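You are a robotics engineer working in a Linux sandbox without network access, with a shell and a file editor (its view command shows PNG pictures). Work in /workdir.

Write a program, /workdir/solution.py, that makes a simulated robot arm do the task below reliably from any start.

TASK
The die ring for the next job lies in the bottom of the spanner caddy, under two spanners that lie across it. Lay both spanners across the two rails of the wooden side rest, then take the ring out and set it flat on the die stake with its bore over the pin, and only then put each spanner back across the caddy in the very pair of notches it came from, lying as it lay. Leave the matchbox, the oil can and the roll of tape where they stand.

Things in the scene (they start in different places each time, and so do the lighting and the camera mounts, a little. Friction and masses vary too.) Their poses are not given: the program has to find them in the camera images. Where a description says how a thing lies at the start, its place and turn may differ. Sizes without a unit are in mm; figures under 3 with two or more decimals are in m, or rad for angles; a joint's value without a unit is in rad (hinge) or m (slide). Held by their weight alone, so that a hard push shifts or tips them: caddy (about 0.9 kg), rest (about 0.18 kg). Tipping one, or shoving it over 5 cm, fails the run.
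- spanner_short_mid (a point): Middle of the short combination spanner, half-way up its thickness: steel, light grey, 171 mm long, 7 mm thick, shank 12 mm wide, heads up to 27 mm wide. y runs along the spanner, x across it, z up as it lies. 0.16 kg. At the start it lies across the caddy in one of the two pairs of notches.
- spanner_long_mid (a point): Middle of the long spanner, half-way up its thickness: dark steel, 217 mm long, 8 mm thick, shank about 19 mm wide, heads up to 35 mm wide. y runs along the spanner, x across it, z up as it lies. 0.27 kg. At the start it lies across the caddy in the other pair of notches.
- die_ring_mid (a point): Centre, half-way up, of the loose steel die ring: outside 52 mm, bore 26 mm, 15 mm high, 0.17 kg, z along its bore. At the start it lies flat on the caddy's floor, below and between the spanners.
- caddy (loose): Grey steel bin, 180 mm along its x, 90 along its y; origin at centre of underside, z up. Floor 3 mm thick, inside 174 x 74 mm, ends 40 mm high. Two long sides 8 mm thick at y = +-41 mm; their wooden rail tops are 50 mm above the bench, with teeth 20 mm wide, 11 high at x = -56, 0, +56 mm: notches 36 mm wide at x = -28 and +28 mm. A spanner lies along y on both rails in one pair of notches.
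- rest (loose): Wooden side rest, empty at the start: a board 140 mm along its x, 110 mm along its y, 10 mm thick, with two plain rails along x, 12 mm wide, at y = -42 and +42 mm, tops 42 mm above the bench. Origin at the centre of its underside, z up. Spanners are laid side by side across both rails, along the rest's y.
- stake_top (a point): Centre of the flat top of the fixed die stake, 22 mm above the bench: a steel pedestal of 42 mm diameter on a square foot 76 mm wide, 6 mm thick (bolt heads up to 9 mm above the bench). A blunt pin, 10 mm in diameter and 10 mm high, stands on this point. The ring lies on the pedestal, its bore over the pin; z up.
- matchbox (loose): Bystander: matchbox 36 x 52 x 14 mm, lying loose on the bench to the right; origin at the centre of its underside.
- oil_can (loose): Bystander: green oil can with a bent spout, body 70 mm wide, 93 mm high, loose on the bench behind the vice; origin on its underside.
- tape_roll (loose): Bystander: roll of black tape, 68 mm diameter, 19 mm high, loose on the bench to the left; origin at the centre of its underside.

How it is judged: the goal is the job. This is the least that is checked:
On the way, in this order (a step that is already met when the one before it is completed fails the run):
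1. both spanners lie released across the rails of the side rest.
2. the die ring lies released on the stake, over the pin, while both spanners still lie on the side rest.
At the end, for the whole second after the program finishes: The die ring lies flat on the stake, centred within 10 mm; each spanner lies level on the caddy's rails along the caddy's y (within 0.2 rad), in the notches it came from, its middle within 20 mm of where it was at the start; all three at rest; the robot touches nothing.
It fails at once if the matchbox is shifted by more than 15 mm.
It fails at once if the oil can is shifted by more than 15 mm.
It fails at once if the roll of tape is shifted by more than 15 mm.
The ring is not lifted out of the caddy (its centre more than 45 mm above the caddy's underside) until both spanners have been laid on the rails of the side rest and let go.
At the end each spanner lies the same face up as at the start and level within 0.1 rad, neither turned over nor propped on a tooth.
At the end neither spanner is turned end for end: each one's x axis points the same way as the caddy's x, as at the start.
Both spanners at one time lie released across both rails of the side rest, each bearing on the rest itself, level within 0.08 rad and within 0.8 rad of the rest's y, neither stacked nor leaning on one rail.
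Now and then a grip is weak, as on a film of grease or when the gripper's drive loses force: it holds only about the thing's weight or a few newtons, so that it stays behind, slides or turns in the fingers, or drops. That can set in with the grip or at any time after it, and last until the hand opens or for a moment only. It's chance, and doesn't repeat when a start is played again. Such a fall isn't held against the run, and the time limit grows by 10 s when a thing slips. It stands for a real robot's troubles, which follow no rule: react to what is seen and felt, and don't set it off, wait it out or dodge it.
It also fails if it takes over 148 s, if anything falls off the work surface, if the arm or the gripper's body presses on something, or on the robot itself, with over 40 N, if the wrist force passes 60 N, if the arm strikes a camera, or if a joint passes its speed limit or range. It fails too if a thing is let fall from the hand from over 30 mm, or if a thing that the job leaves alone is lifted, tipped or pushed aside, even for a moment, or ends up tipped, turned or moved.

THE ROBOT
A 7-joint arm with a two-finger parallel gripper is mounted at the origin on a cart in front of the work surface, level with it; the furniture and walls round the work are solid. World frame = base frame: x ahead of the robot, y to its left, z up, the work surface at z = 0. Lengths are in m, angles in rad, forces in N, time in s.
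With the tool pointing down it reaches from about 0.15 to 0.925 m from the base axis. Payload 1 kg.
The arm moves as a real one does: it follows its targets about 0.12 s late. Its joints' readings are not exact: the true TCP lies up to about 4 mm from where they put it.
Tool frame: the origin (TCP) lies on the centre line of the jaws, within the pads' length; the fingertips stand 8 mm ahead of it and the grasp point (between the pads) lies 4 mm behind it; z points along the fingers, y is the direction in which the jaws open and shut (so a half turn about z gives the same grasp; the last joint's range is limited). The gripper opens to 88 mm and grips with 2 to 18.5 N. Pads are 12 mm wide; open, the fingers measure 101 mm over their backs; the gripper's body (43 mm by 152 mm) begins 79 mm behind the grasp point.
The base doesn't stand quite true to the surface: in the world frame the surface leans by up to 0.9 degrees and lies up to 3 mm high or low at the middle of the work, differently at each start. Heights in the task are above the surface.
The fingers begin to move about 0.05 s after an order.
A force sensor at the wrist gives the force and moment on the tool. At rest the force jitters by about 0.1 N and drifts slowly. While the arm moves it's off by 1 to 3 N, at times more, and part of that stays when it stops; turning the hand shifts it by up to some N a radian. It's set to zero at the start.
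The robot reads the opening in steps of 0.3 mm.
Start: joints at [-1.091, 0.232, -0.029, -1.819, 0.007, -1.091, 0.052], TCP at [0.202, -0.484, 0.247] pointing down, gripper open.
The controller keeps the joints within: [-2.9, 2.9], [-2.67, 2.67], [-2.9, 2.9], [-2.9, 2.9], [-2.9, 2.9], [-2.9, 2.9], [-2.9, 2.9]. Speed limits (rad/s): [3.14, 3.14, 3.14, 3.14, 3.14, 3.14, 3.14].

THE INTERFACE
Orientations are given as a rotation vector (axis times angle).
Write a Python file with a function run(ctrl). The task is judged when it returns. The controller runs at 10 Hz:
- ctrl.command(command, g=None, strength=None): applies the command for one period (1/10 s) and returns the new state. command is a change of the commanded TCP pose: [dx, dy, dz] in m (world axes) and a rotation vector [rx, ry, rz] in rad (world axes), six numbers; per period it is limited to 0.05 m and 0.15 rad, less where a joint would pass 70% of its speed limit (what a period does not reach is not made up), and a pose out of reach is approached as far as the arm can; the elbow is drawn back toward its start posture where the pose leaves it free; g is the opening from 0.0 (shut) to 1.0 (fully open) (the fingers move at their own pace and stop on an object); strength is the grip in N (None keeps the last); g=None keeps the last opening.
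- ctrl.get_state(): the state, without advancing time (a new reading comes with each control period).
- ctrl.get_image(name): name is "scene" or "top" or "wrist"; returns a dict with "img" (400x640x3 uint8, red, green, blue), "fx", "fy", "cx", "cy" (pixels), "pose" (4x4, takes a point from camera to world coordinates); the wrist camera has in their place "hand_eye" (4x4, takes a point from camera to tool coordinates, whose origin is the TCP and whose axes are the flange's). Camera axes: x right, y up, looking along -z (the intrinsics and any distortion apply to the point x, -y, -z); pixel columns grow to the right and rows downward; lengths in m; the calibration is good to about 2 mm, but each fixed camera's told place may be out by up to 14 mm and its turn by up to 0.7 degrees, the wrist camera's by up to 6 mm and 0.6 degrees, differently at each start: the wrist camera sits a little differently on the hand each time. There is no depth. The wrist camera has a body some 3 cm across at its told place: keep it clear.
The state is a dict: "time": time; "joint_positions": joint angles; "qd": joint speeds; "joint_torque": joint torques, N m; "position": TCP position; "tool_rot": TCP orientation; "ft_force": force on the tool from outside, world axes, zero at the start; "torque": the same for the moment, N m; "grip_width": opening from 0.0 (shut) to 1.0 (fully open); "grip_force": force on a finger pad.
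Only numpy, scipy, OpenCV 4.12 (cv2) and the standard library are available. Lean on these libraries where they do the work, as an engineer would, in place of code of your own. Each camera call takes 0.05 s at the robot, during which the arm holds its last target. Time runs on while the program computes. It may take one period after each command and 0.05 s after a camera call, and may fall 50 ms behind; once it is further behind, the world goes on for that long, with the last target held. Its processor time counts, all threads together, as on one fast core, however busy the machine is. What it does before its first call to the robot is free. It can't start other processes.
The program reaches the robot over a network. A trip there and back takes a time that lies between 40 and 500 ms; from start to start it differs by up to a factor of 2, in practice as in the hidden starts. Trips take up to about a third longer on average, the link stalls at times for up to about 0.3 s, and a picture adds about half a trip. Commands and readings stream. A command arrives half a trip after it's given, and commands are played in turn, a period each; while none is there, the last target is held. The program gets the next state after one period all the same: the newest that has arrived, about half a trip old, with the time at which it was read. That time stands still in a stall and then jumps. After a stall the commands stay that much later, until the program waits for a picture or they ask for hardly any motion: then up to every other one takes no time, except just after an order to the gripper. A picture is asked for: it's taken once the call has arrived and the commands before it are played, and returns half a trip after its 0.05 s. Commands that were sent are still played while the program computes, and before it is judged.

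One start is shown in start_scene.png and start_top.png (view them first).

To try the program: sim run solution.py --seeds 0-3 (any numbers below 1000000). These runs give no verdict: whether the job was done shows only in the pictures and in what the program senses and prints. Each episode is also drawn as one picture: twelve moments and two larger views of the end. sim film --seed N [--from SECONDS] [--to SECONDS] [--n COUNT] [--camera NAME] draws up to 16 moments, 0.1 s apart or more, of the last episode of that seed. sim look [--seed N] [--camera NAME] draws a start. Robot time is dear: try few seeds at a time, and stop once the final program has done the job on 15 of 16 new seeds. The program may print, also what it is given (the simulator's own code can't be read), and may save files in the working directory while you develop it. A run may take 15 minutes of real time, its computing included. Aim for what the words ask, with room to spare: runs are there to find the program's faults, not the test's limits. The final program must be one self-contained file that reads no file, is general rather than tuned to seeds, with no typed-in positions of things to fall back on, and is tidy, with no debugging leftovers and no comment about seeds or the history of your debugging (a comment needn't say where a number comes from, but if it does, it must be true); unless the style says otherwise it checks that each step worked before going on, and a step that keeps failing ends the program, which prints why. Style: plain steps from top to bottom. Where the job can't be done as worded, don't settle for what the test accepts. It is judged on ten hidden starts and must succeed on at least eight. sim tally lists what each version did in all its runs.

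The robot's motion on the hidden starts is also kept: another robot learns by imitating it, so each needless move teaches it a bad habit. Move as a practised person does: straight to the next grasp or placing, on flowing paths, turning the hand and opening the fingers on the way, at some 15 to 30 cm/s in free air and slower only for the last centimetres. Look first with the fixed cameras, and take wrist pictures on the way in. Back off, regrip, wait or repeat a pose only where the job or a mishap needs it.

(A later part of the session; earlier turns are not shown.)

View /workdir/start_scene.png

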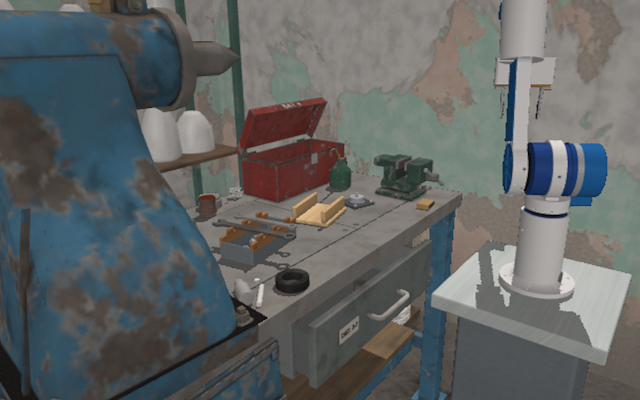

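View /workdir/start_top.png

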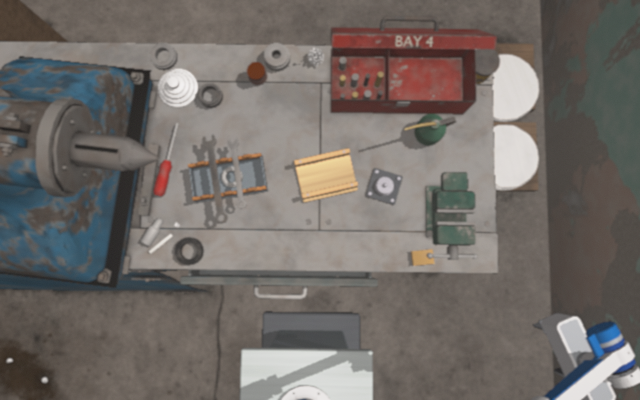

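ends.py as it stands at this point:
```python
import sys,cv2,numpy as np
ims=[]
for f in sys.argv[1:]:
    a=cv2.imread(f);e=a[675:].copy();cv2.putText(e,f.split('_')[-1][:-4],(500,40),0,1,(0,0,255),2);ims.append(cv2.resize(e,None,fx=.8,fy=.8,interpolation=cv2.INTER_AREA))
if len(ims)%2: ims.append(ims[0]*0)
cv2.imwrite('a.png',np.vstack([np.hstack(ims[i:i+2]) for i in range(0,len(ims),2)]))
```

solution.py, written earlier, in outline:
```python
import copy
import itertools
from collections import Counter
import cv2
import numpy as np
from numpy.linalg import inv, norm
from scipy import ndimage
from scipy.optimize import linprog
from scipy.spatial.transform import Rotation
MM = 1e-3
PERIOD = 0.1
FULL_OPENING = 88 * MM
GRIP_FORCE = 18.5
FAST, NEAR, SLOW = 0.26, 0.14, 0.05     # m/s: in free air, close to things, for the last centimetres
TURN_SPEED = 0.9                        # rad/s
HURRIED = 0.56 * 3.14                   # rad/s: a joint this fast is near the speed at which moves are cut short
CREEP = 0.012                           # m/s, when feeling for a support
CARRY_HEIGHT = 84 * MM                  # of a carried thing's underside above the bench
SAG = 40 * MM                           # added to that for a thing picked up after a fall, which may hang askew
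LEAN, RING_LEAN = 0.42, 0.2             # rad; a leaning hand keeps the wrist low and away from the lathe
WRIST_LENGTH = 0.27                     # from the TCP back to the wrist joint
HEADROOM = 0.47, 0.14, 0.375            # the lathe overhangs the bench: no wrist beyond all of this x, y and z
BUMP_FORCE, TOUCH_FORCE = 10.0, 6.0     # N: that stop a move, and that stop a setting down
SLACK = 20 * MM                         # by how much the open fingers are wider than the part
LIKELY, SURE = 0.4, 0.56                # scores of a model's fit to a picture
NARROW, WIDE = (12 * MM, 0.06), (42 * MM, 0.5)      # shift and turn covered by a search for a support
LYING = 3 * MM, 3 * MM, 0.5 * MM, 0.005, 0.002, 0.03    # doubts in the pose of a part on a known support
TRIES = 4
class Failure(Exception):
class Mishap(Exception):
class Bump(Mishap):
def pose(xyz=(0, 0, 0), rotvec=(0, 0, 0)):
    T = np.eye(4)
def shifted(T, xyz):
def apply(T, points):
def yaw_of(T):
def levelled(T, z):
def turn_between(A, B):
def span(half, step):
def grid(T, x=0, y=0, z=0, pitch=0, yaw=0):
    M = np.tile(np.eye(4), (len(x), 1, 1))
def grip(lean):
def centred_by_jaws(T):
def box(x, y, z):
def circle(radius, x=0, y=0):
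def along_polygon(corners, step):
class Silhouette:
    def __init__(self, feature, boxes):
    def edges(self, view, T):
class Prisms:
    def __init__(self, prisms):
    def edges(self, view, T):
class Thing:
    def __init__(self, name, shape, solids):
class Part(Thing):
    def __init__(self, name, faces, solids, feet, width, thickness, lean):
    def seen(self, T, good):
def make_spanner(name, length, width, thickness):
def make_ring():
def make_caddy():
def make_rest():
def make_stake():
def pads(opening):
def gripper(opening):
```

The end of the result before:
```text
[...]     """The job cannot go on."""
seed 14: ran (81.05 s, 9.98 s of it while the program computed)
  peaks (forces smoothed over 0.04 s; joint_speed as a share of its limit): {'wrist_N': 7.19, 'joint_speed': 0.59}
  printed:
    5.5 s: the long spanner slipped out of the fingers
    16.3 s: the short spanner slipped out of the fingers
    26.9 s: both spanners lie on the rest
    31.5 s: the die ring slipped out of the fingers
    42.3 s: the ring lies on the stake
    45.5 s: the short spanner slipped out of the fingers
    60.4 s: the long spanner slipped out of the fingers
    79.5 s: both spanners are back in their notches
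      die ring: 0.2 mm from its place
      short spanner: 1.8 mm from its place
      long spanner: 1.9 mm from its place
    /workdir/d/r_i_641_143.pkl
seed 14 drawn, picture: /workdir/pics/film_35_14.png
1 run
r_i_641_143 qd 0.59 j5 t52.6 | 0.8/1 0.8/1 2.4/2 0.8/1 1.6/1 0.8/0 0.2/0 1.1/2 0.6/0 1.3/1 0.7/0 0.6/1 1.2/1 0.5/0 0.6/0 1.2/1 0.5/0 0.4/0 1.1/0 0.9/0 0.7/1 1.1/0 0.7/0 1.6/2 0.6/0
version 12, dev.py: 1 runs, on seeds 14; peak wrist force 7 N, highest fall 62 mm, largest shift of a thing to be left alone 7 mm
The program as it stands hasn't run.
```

```bash
cd /workdir && python3 - <<'E'
from solution import *
class C:
    def __init__(s): s.t=0;s.T=np.array([.5,0,.2]);s.p=s.T.copy();s.h=[];s.qd=0;s.rec()
    def rec(s): s.h.append(dict(time=s.t,position=s.p.copy(),tool_rot=np.array([np.pi,0,0]),qd=np.full(7,s.qd),ft_force=np.zeros(3),grip_width=1))
    def get_state(s): return s.h[max(len(s.h)-3,0)]
    def command(s,c,g,strength):
        s.t+=.1;cut=.45<s.t<.65;s.qd=2.1*cut;s.T=s.T+c[:3]*(.8 if cut else 1);s.p+=.57*(s.T-s.p);s.rec();return s.get_state()
c=C();a=Arm(c);goal=shifted(a.target,(0,.25,0));a.glide((goal,FAST));print('left over mm',(c.T-goal[:3,3])*1e3,c.t)
E
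sim run solution.py --seeds 2000-2007; sim tally | tail -1
```

```text
left over mm [0.         0.19548569 0.        ] 2.400000000000001
seed 2000: ran (36.91 s, 0.82 s of it while the program computed)
  peaks (forces smoothed over 0.04 s; joint_speed as a share of its limit): {'wrist_N': 3.51, 'joint_speed': 0.39}
  printed:
    15.1 s: both spanners lie on the rest
    22.4 s: the ring lies on the stake
    35.5 s: both spanners are back in their notches
      die ring: 1.1 mm from its place
      short spanner: 0.3 mm from its place
      long spanner: 1.1 mm from its place
seed 2001: ran (37.29 s, 1.23 s of it while the program computed)
  peaks (forces smoothed over 0.04 s; joint_speed as a share of its limit): {'wrist_N': 3.33, 'joint_speed': 0.49}
  printed:
    15.1 s: both spanners lie on the rest
    22.8 s: the ring lies on the stake
    35.8 s: both spanners are back in their notches
      die ring: 0.3 mm from its place
      long spanner: 0.8 mm from its place
      short spanner: 0.7 mm from its place
seed 2002: ran (35.52 s, 0.92 s of it while the program computed)
  peaks (forces smoothed over 0.04 s; joint_speed as a share of its limit): {'wrist_N': 13.62, 'joint_speed': 0.46}
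  printed:
    14.4 s: both spanners lie on the rest
    22.1 s: the ring lies on the stake
    34.1 s: both spanners are back in their notches
      die ring: 2.7 mm from its place
      long spanner: 0.9 mm from its place
      short spanner: 0.5 mm from its place
seed 2003: ran (35.01 s, 1.05 s of it while the program computed)
  peaks (forces smoothed over 0.04 s; joint_speed as a share of its limit): {'wrist_N': 3.0, 'joint_speed': 0.45}
  printed:
    14.3 s: both spanners lie on the rest
    21.7 s: the ring lies on the stake
    33.6 s: both spanners are back in their notches
      die ring: 0.3 mm from its place
      short spanner: 0.4 mm from its place
      long spanner: 0.3 mm from its place
seed 2004: ran (36.84 s, 1.14 s of it while the program computed)
  peaks (forces smoothed over 0.04 s; joint_speed as a share of its limit): {'wrist_N': 3.4, 'joint_speed': 0.47}
  printed:
    15.7 s: both spanners lie on the rest
    23.4 s: the ring lies on the stake
    35.4 s: both spanners are back in their notches
      die ring: 0.1 mm from its place
      short spanner: 1.6 mm from its place
      long spanner: 0.5 mm from its place
seed 2005: ran (37.53 s, 1.14 s of it while the program computed)
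  peaks (forces smoothed over 0.04 s; joint_speed as a share of its limit): {'wrist_N': 7.89, 'joint_speed': 0.37}
  printed:
    16.1 s: both spanners lie on the rest
    23.8 s: the ring lies on the stake
    36.1 s: both spanners are back in their notches
      die ring: 1.4 mm from its place
      long spanner: 0.9 mm from its place
      short spanner: 0.7 mm from its place
seed 2006: ran (36.32 s, 1.04 s of it while the program computed)
  peaks (forces smoothed over 0.04 s; joint_speed as a share of its limit): {'wrist_N': 3.87, 'joint_speed': 0.21}
  printed:
    15.3 s: both spanners lie on the rest
    22.8 s: the ring lies on the stake
    34.9 s: both spanners are back in their notches
      die ring: 0.4 mm from its place
      long spanner: 0.6 mm from its place
      short spanner: 2.0 mm from its place
seed 2007: ran (37.48 s, 1.19 s of it while the program computed)
  peaks (forces smoothed over 0.04 s; joint_speed as a share of its limit): {'wrist_N': 2.98, 'joint_speed': 0.51}
  printed:
    15.5 s: both spanners lie on the rest
    23.4 s: the ring lies on the stake
    36.0 s: both spanners are back in their notches
      die ring: 1.5 mm from its place
      long spanner: 1.5 mm from its place
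      short spanner: 0.8 mm from its place
seed 2000 drawn, picture: /workdir/pics/film_43_2000.png
seed 2001 drawn, picture: /workdir/pics/film_43_2001.png
seed 2002 drawn, picture: /workdir/pics/film_43_2002.png
seed 2003 drawn, picture: /workdir/pics/film_43_2003.png
seed 2004 drawn, picture: /workdir/pics/film_43_2004.png
seed 2005 drawn, picture: /workdir/pics/film_43_2005.png
seed 2006 drawn, picture: /workdir/pics/film_43_2006.png
seed 2007 drawn, picture: /workdir/pics/film_43_2007.png
8 run
version 13, solution.py as it stands: 8 runs, on seeds 2000-2007; peak wrist force 14 N, highest fall 1 mm, largest shift of a thing to be left alone 2 mm
```

```bash
cd /workdir && python3 ends.py pics/film_43_200?.png; cp a.png b.png; sim run solution.py --seeds 2008-2015; sim tally | tail -1
```

View /workdir/b.png

```text
seed 2008: ran (35.18 s, 1.08 s of it while the program computed)
  peaks (forces smoothed over 0.04 s; joint_speed as a share of its limit): {'wrist_N': 2.94, 'joint_speed': 0.33}
  printed:
    14.7 s: both spanners lie on the rest
    22.4 s: the ring lies on the stake
    33.8 s: both spanners are back in their notches
      die ring: 0.6 mm from its place
      long spanner: 0.5 mm from its place
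      short spanner: 1.0 mm from its place
seed 2009: ran (37.76 s, 0.97 s of it while the program computed)
  peaks (forces smoothed over 0.04 s; joint_speed as a share of its limit): {'wrist_N': 3.15, 'joint_speed': 0.33}
  printed:
    16.3 s: both spanners lie on the rest
    23.9 s: the ring lies on the stake
    36.3 s: both spanners are back in their notches
      die ring: 0.9 mm from its place
      short spanner: 0.5 mm from its place
      long spanner: 1.9 mm from its place
seed 2010: ran (40.61 s, 1.27 s of it while the program computed)
  peaks (forces smoothed over 0.04 s; joint_speed as a share of its limit): {'wrist_N': 5.49, 'joint_speed': 0.63}
  printed:
    17.7 s: both spanners lie on the rest
    25.8 s: the ring lies on the stake
    39.2 s: both spanners are back in their notches
      die ring: 1.5 mm from its place
      long spanner: 1.3 mm from its place
      short spanner: 1.0 mm from its place
seed 2011: ran (39.08 s, 1.09 s of it while the program computed)
  peaks (forces smoothed over 0.04 s; joint_speed as a share of its limit): {'wrist_N': 3.27, 'joint_speed': 0.26}
  printed:
    16.0 s: both spanners lie on the rest
    24.1 s: the ring lies on the stake
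    37.7 s: both spanners are back in their notches
      die ring: 0.7 mm from its place
      long spanner: 0.4 mm from its place
      short spanner: 0.9 mm from its place
seed 2012: ran (36.63 s, 0.89 s of it while the program computed)
  peaks (forces smoothed over 0.04 s; joint_speed as a share of its limit): {'wrist_N': 4.0, 'joint_speed': 0.27}
  printed:
    15.0 s: both spanners lie on the rest
    22.6 s: the ring lies on the stake
    35.2 s: both spanners are back in their notches
      die ring: 0.6 mm from its place
      long spanner: 0.6 mm from its place
      short spanner: 1.0 mm from its place
seed 2013: ran (38.52 s, 0.82 s of it while the program computed)
  peaks (forces smoothed over 0.04 s; joint_speed as a share of its limit): {'wrist_N': 24.36, 'joint_speed': 0.27}
  printed:
    15.7 s: both spanners lie on the rest
    the die ring touched down early
    23.7 s: the ring lies on the stake
    37.1 s: both spanners are back in their notches
      die ring: 2.7 mm from its place
      short spanner: 0.5 mm from its place
      long spanner: 1.5 mm from its place
seed 2014: ran (42.73 s, 0.93 s of it while the program computed)
  peaks (forces smoothed over 0.04 s; joint_speed as a share of its limit): {'wrist_N': 6.22, 'joint_speed': 0.47}
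  printed:
    17.9 s: both spanners lie on the rest
    26.8 s: the ring lies on the stake
    41.4 s: both spanners are back in their notches
      die ring: 0.7 mm from its place
      long spanner: 1.4 mm from its place
      short spanner: 1.9 mm from its place
seed 2015: ran (38.98 s, 1.19 s of it while the program computed)
  peaks (forces smoothed over 0.04 s; joint_speed as a share of its limit): {'wrist_N': 4.02, 'joint_speed': 0.53}
  printed:
    16.1 s: both spanners lie on the rest
    24.2 s: the ring lies on the stake
    37.5 s: both spanners are back in their notches
      die ring: 0.5 mm from its place
      short spanner: 0.7 mm from its place
      long spanner: 0.4 mm from its place
seed 2008 drawn, picture: /workdir/pics/film_51_2008.png
seed 2009 drawn, picture: /workdir/pics/film_51_2009.png
seed 2010 drawn, picture: /workdir/pics/film_51_2010.png
seed 2011 drawn, picture: /workdir/pics/film_51_2011.png
seed 2012 drawn, picture: /workdir/pics/film_51_2012.png
seed 2013 drawn, picture: /workdir/pics/film_51_2013.png
seed 2014 drawn, picture: /workdir/pics/film_51_2014.png
seed 2015 drawn, picture: /workdir/pics/film_51_2015.png
8 run
version 13, solution.py as it stands: 16 runs, on seeds 2000-2015; peak wrist force 24 N, highest fall 1 mm, largest shift of a thing to be left alone 2 mm
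```

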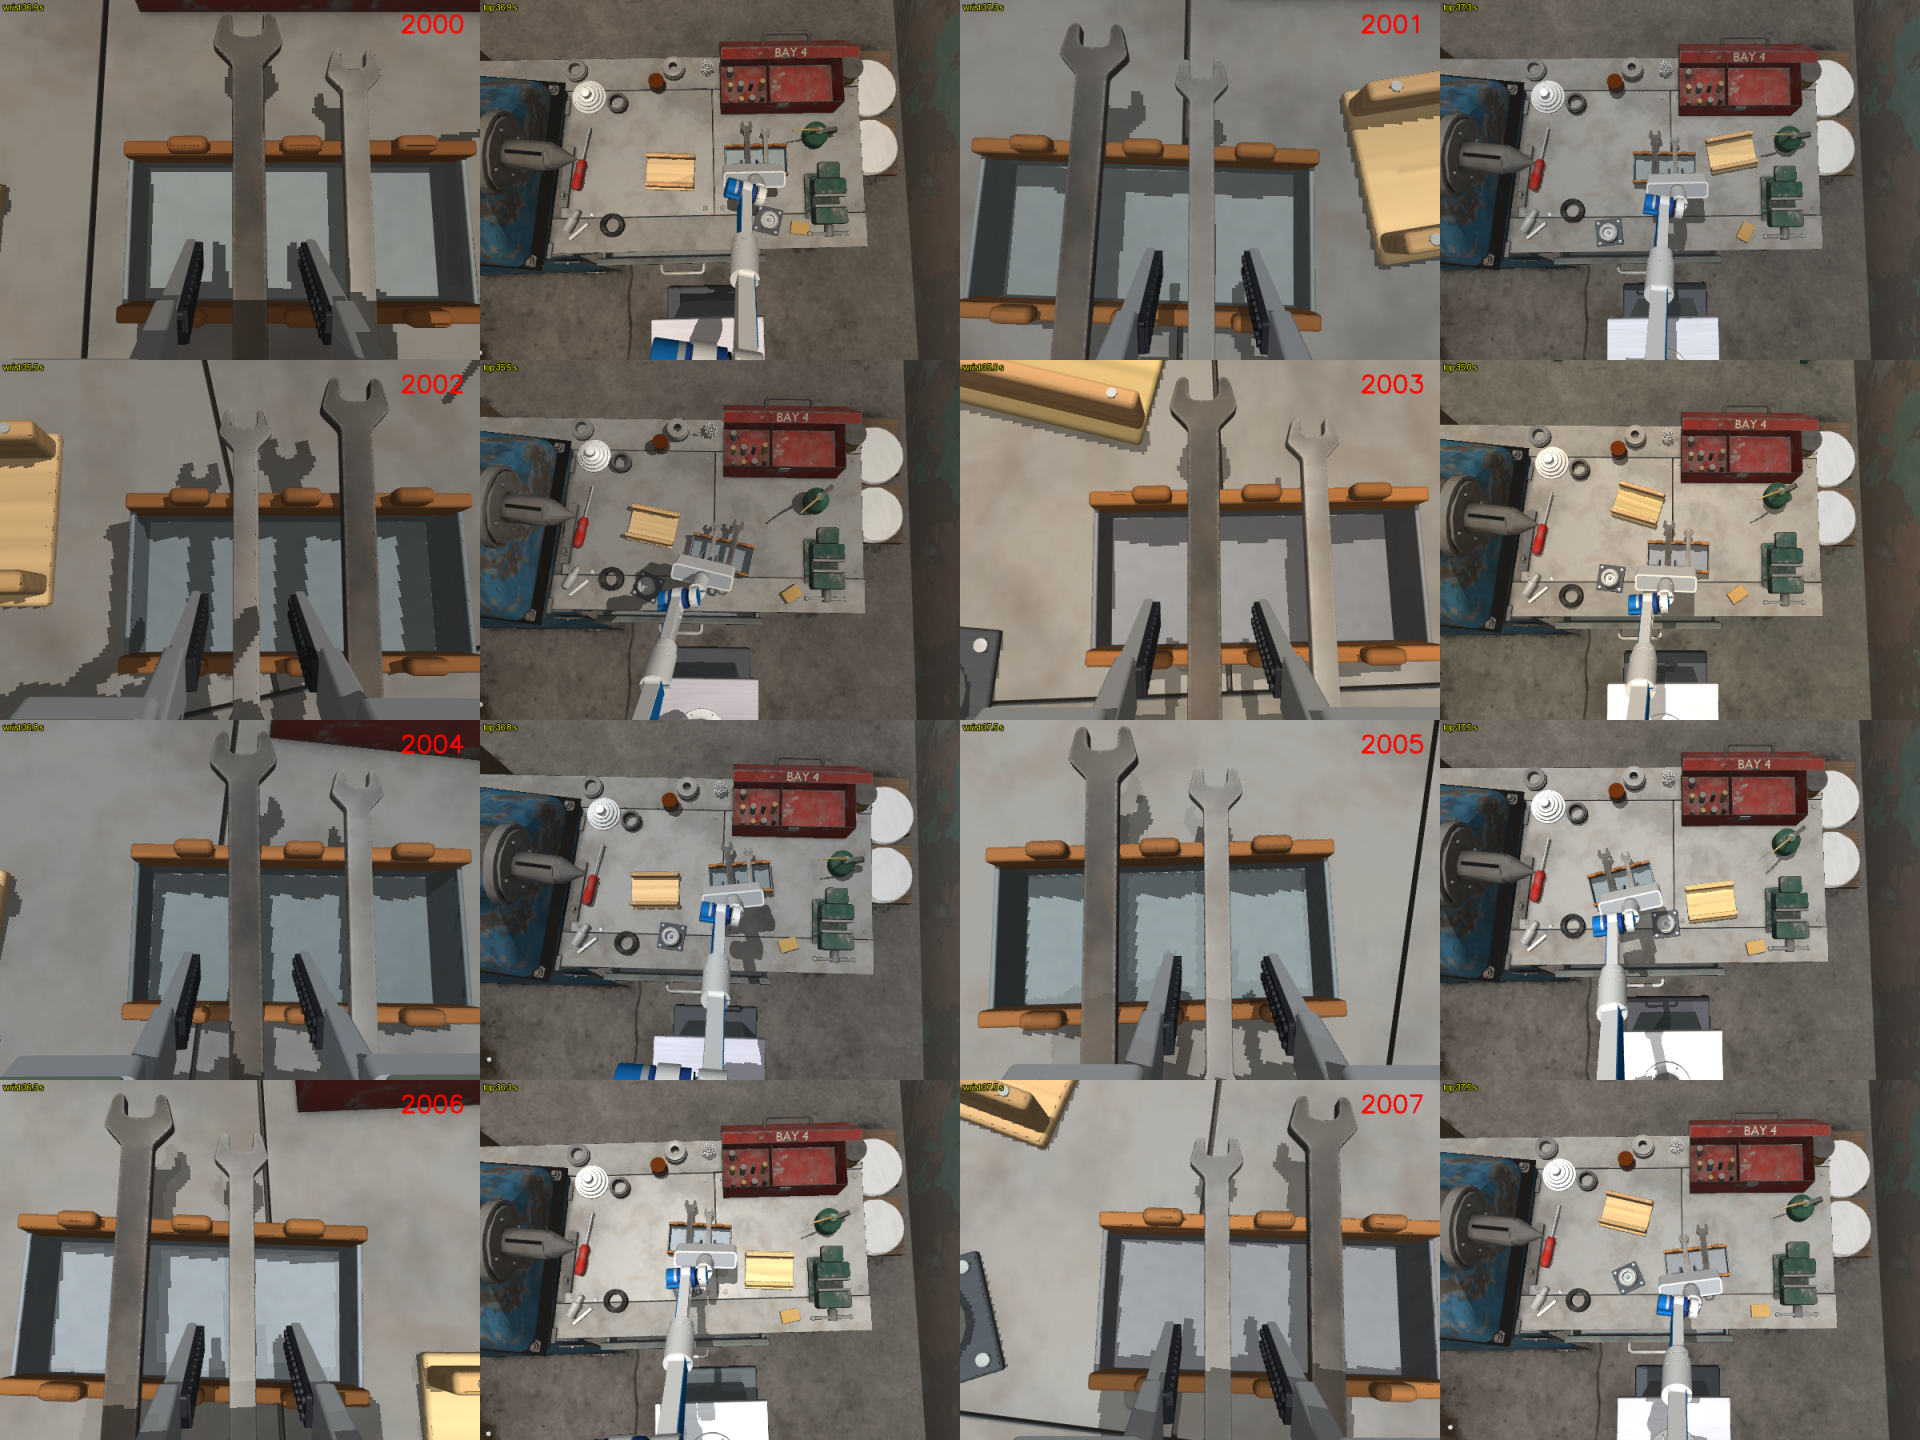

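```bash
cd /workdir && python3 ends.py pics/film_51_20*.png; cp a.png b.png
cat > mid.py <<'E'
import subprocess,cv2,numpy as np
T={2000:(15.1,22.4),2001:(15.1,22.8),2002:(14.4,22.1),2003:(14.3,21.7),2004:(15.7,23.4),2005:(16.1,23.8),2006:(15.3,22.8),2007:(15.5,23.4),2008:(14.7,22.4),2009:(16.3,23.9),2010:(17.7,25.8),2011:(16,24.1),2012:(15,22.6),2013:(15.7,23.7),2014:(17.9,26.8),2015:(16.1,24.2)}
ims=[]
for s,(a,b) in T.items():
    f=subprocess.run(f'sim film --seed {s} --from {a} --to {b} --n 2 --camera wrist',shell=True,capture_output=True,text=True).stdout.split()[-1]
    e=cv2.resize(cv2.imread(f),None,fx=.42,fy=.42,interpolation=cv2.INTER_AREA);cv2.putText(e,str(s),(190,20),0,.6,(0,0,255),2);ims.append(e)
cv2.imwrite('c.png',np.vstack([np.hstack(ims[i:i+4]) for i in range(0,16,4)]))
E
python3 mid.py; f=$(sim film --seed 2013 --from 21 --to 23.2 --n 12 --camera wrist | awk '{print $NF}'); cp $f a.png
```

View /workdir/b.png

View /workdir/c.png

View /workdir/a.png

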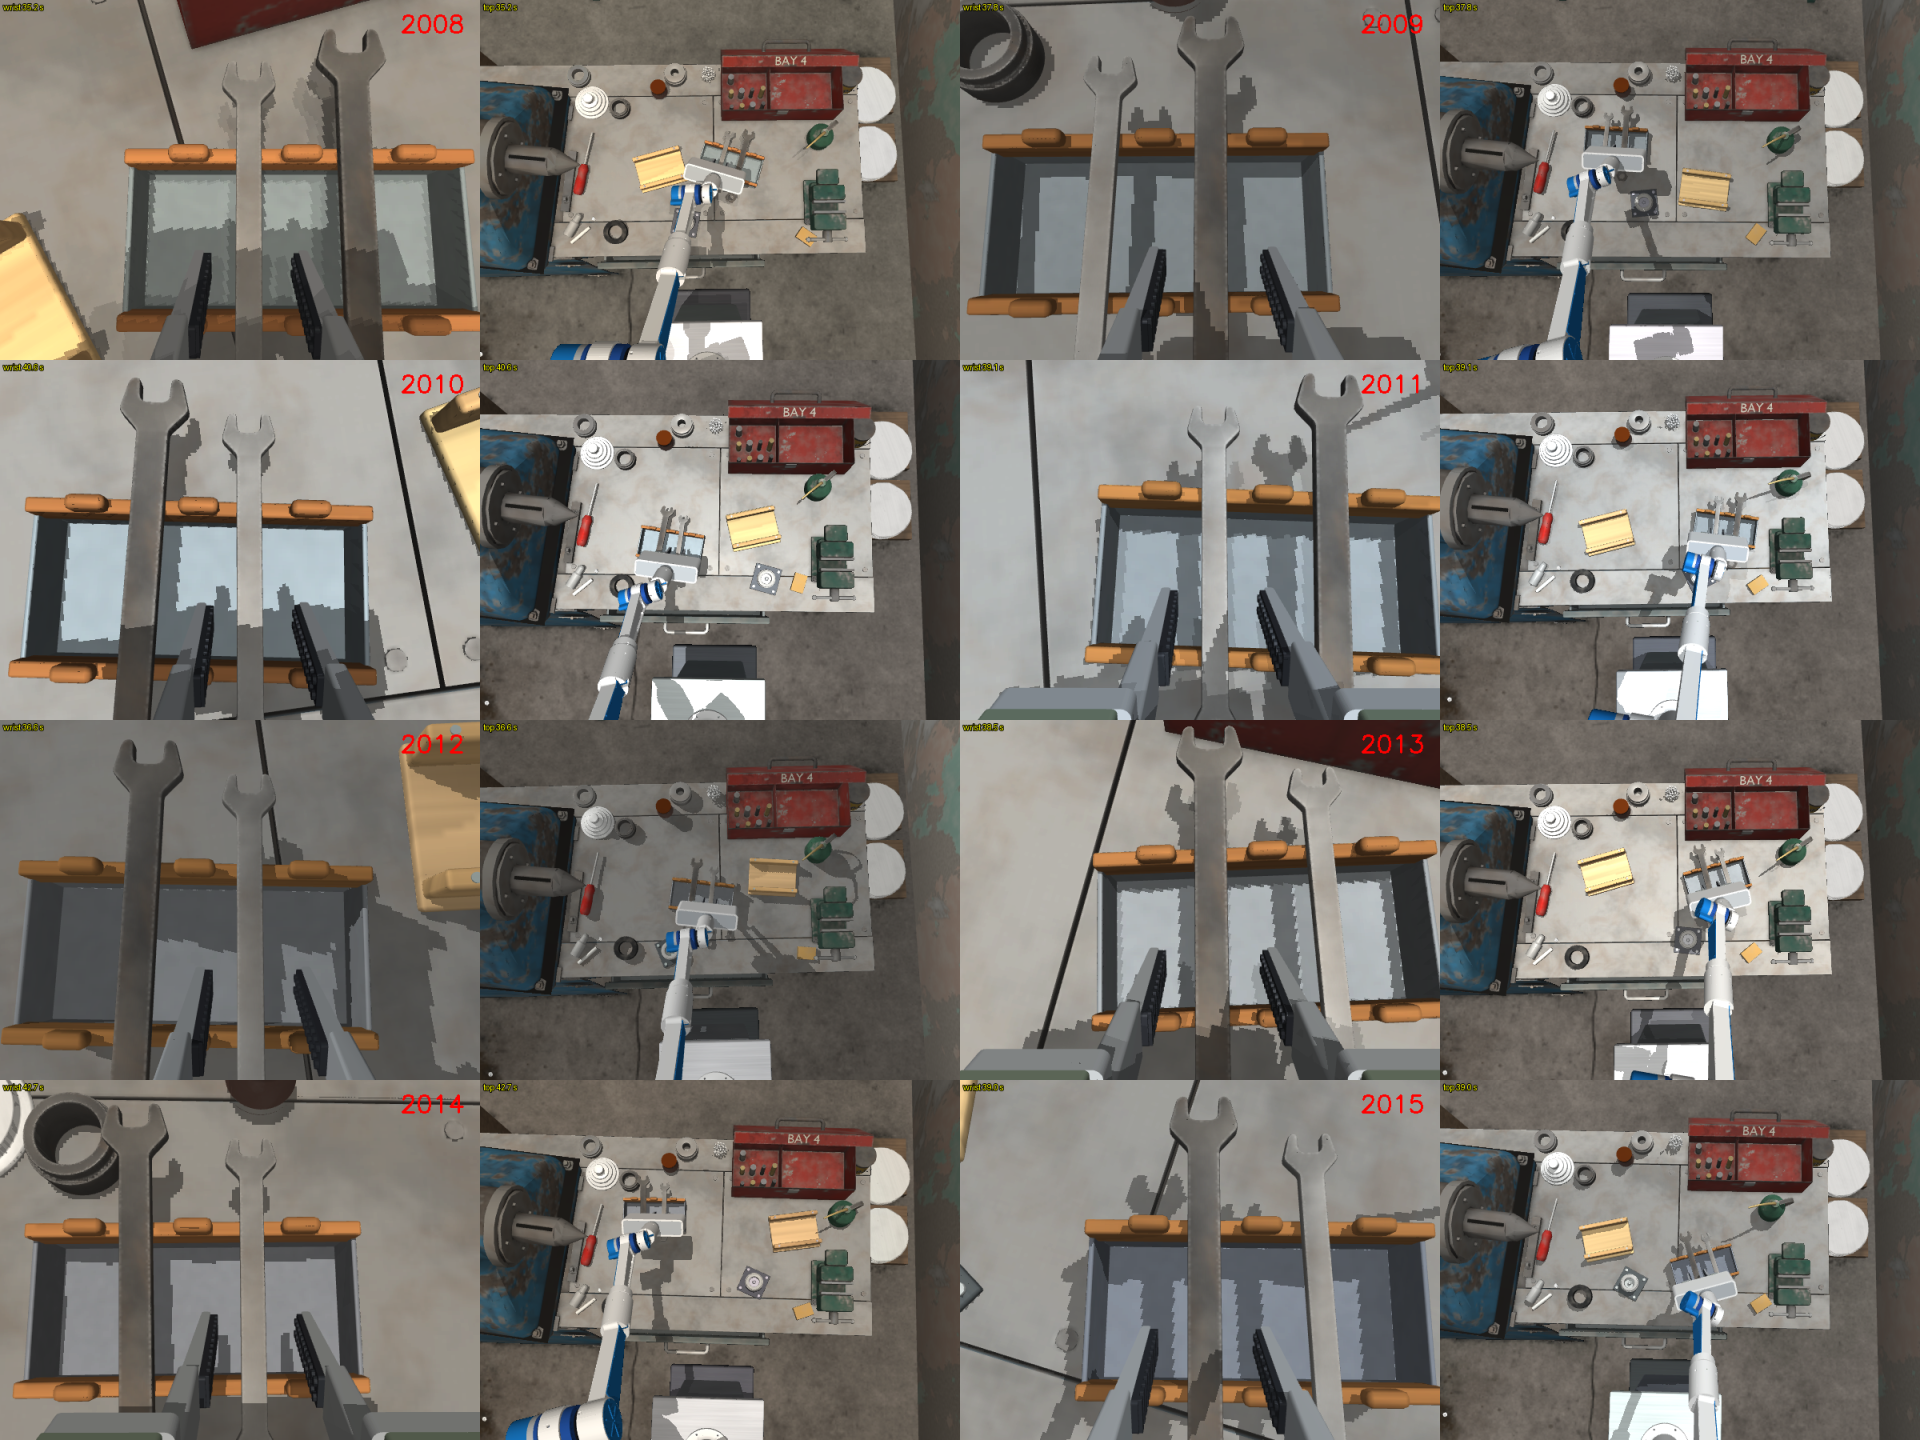

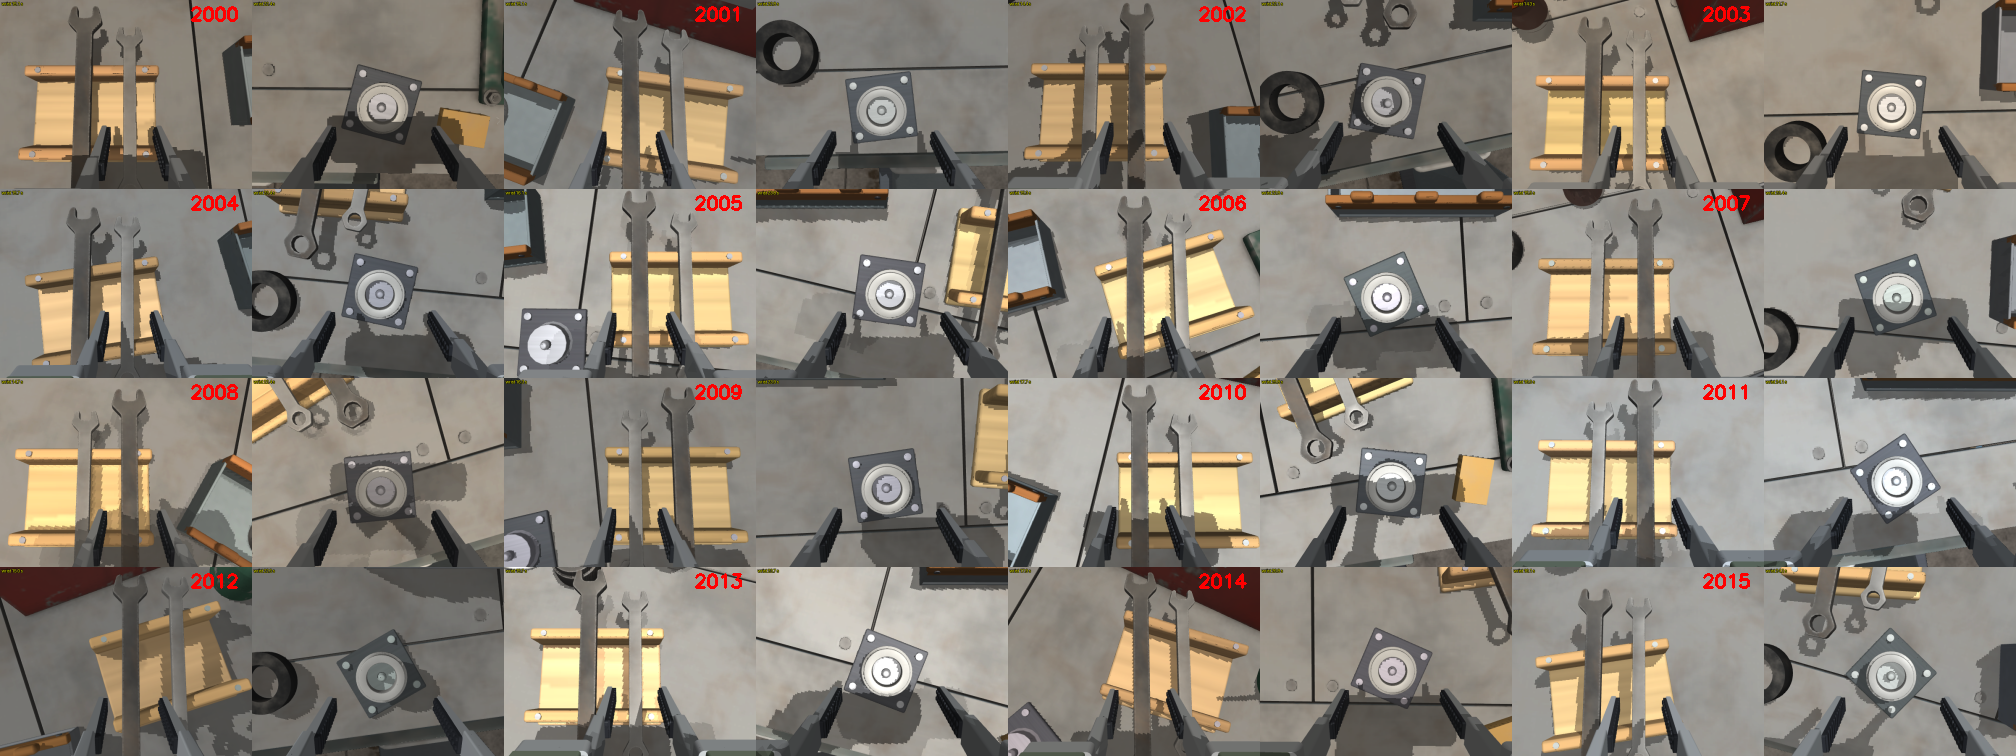

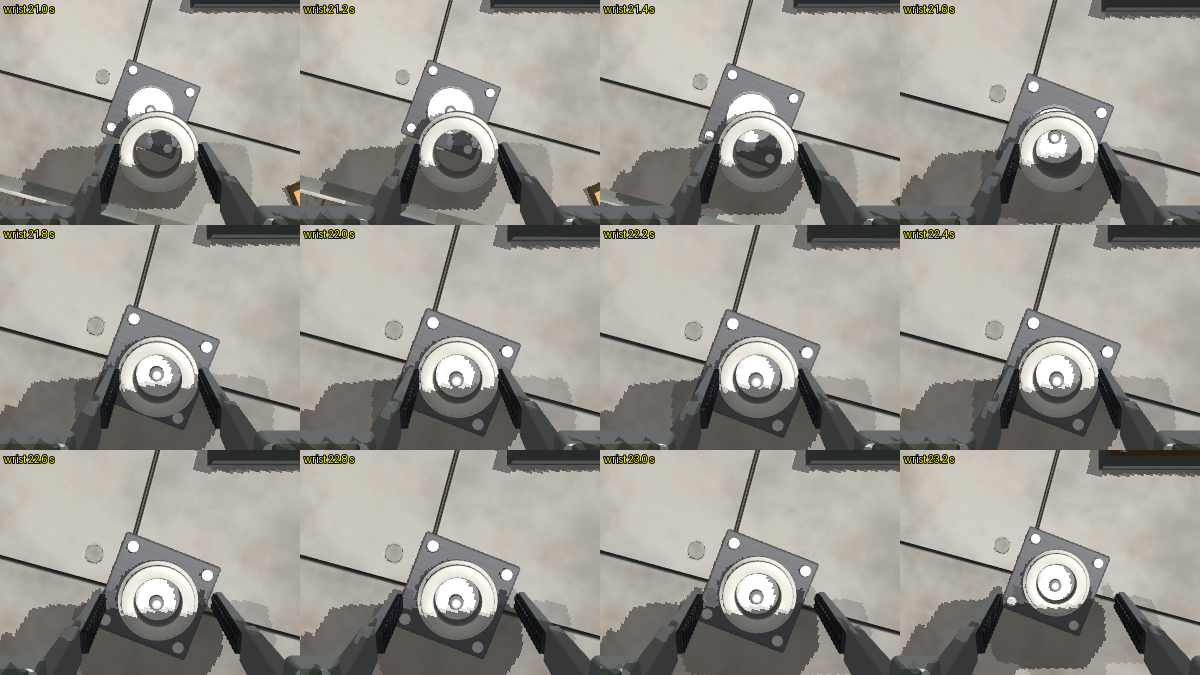

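```bash
cd /workdir && python3 - <<'E'
import subprocess,cv2,numpy as np
ims=[]
for s in range(2000,2016):
    f=subprocess.run(f'sim film --seed {s} --from 0 --to 60 --n 2 --camera top',shell=True,capture_output=True,text=True).stdout.split()[-1]
    a=cv2.imread(f);d=np.clip(128+3*(a[:,600:].astype(int)-a[:,:600]),0,255).astype(np.uint8)[60:340,90:530].copy()
    cv2.putText(d,str(s),(5,25),0,.8,(0,0,255),2);ims.append(d)
cv2.imwrite('a.png',np.vstack([np.hstack(ims[i:i+4]) for i in range(0,16,4)]))
E
grep -niE "seed|debug|todo|open\(|pickle" solution.py; wc -l solution.py; sim tally
```

View /workdir/a.png

```text
990 solution.py
versions 1-1: 1 runs
version 2, probe.py: 2 runs, on seeds 0,11; peak wrist force 0 N, highest fall 0 mm, largest shift of a thing to be left alone 0 mm
version 3, dev.py: 1 runs, on seeds 0; peak wrist force 7 N, highest fall 0 mm, largest shift of a thing to be left alone 3 mm
version 4, dev.py: 4 runs, on seeds 2,7,20,23; peak wrist force 20 N, highest fall 4 mm, largest shift of a thing to be left alone 7 mm
version 5, dev.py: 4 runs, on seeds 10,18,24,29; peak wrist force 10 N, highest fall 6 mm, largest shift of a thing to be left alone 5 mm
version 6, dev.py: 2 runs, on seeds 3-4; peak wrist force 22 N, highest fall 48 mm, largest shift of a thing to be left alone 12 mm
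version 7, dev.py: 3 runs, on seeds 9,17,132; peak wrist force 16 N, highest fall 62 mm, largest shift of a thing to be left alone 214 mm
version 8, dev.py: 3 runs, on seeds 9,14,26; peak wrist force 44 N, highest fall 30 mm, largest shift of a thing to be left alone 242 mm
version 9, dev.py: 2 runs, on seeds 9,14; peak wrist force 17 N, highest fall 45 mm, largest shift of a thing to be left alone 16 mm
version 10, solution.py: 10 runs, on seeds 1000-1009; peak wrist force 15 N, highest fall 1 mm, largest shift of a thing to be left alone 5 mm
version 11, dev.py: 2 runs, on seeds 1004-1005; peak wrist force 15 N, highest fall 1 mm, largest shift of a thing to be left alone 1 mm
version 12, dev.py: 1 runs, on seeds 14; peak wrist force 7 N, highest fall 62 mm, largest shift of a thing to be left alone 7 mm
version 13, solution.py as it stands: 16 runs, on seeds 2000-2015; peak wrist force 24 N, highest fall 1 mm, largest shift of a thing to be left alone 2 mm
```

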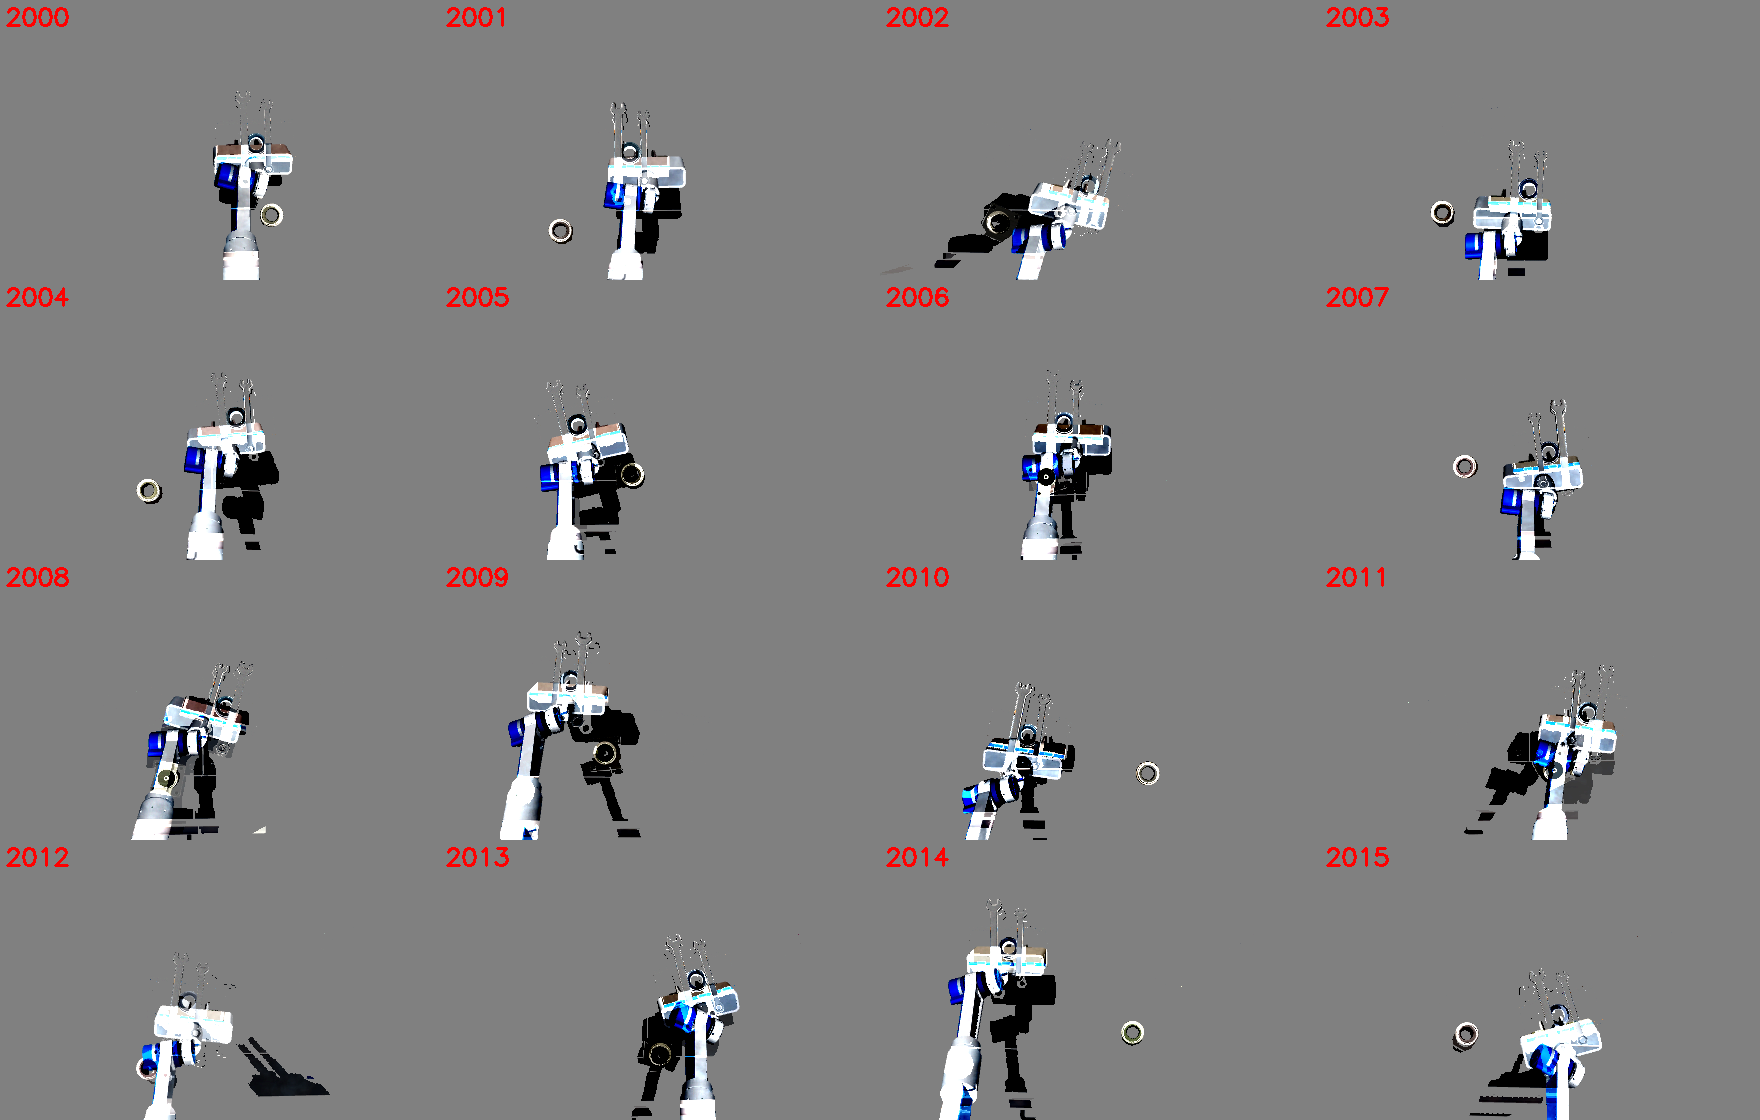

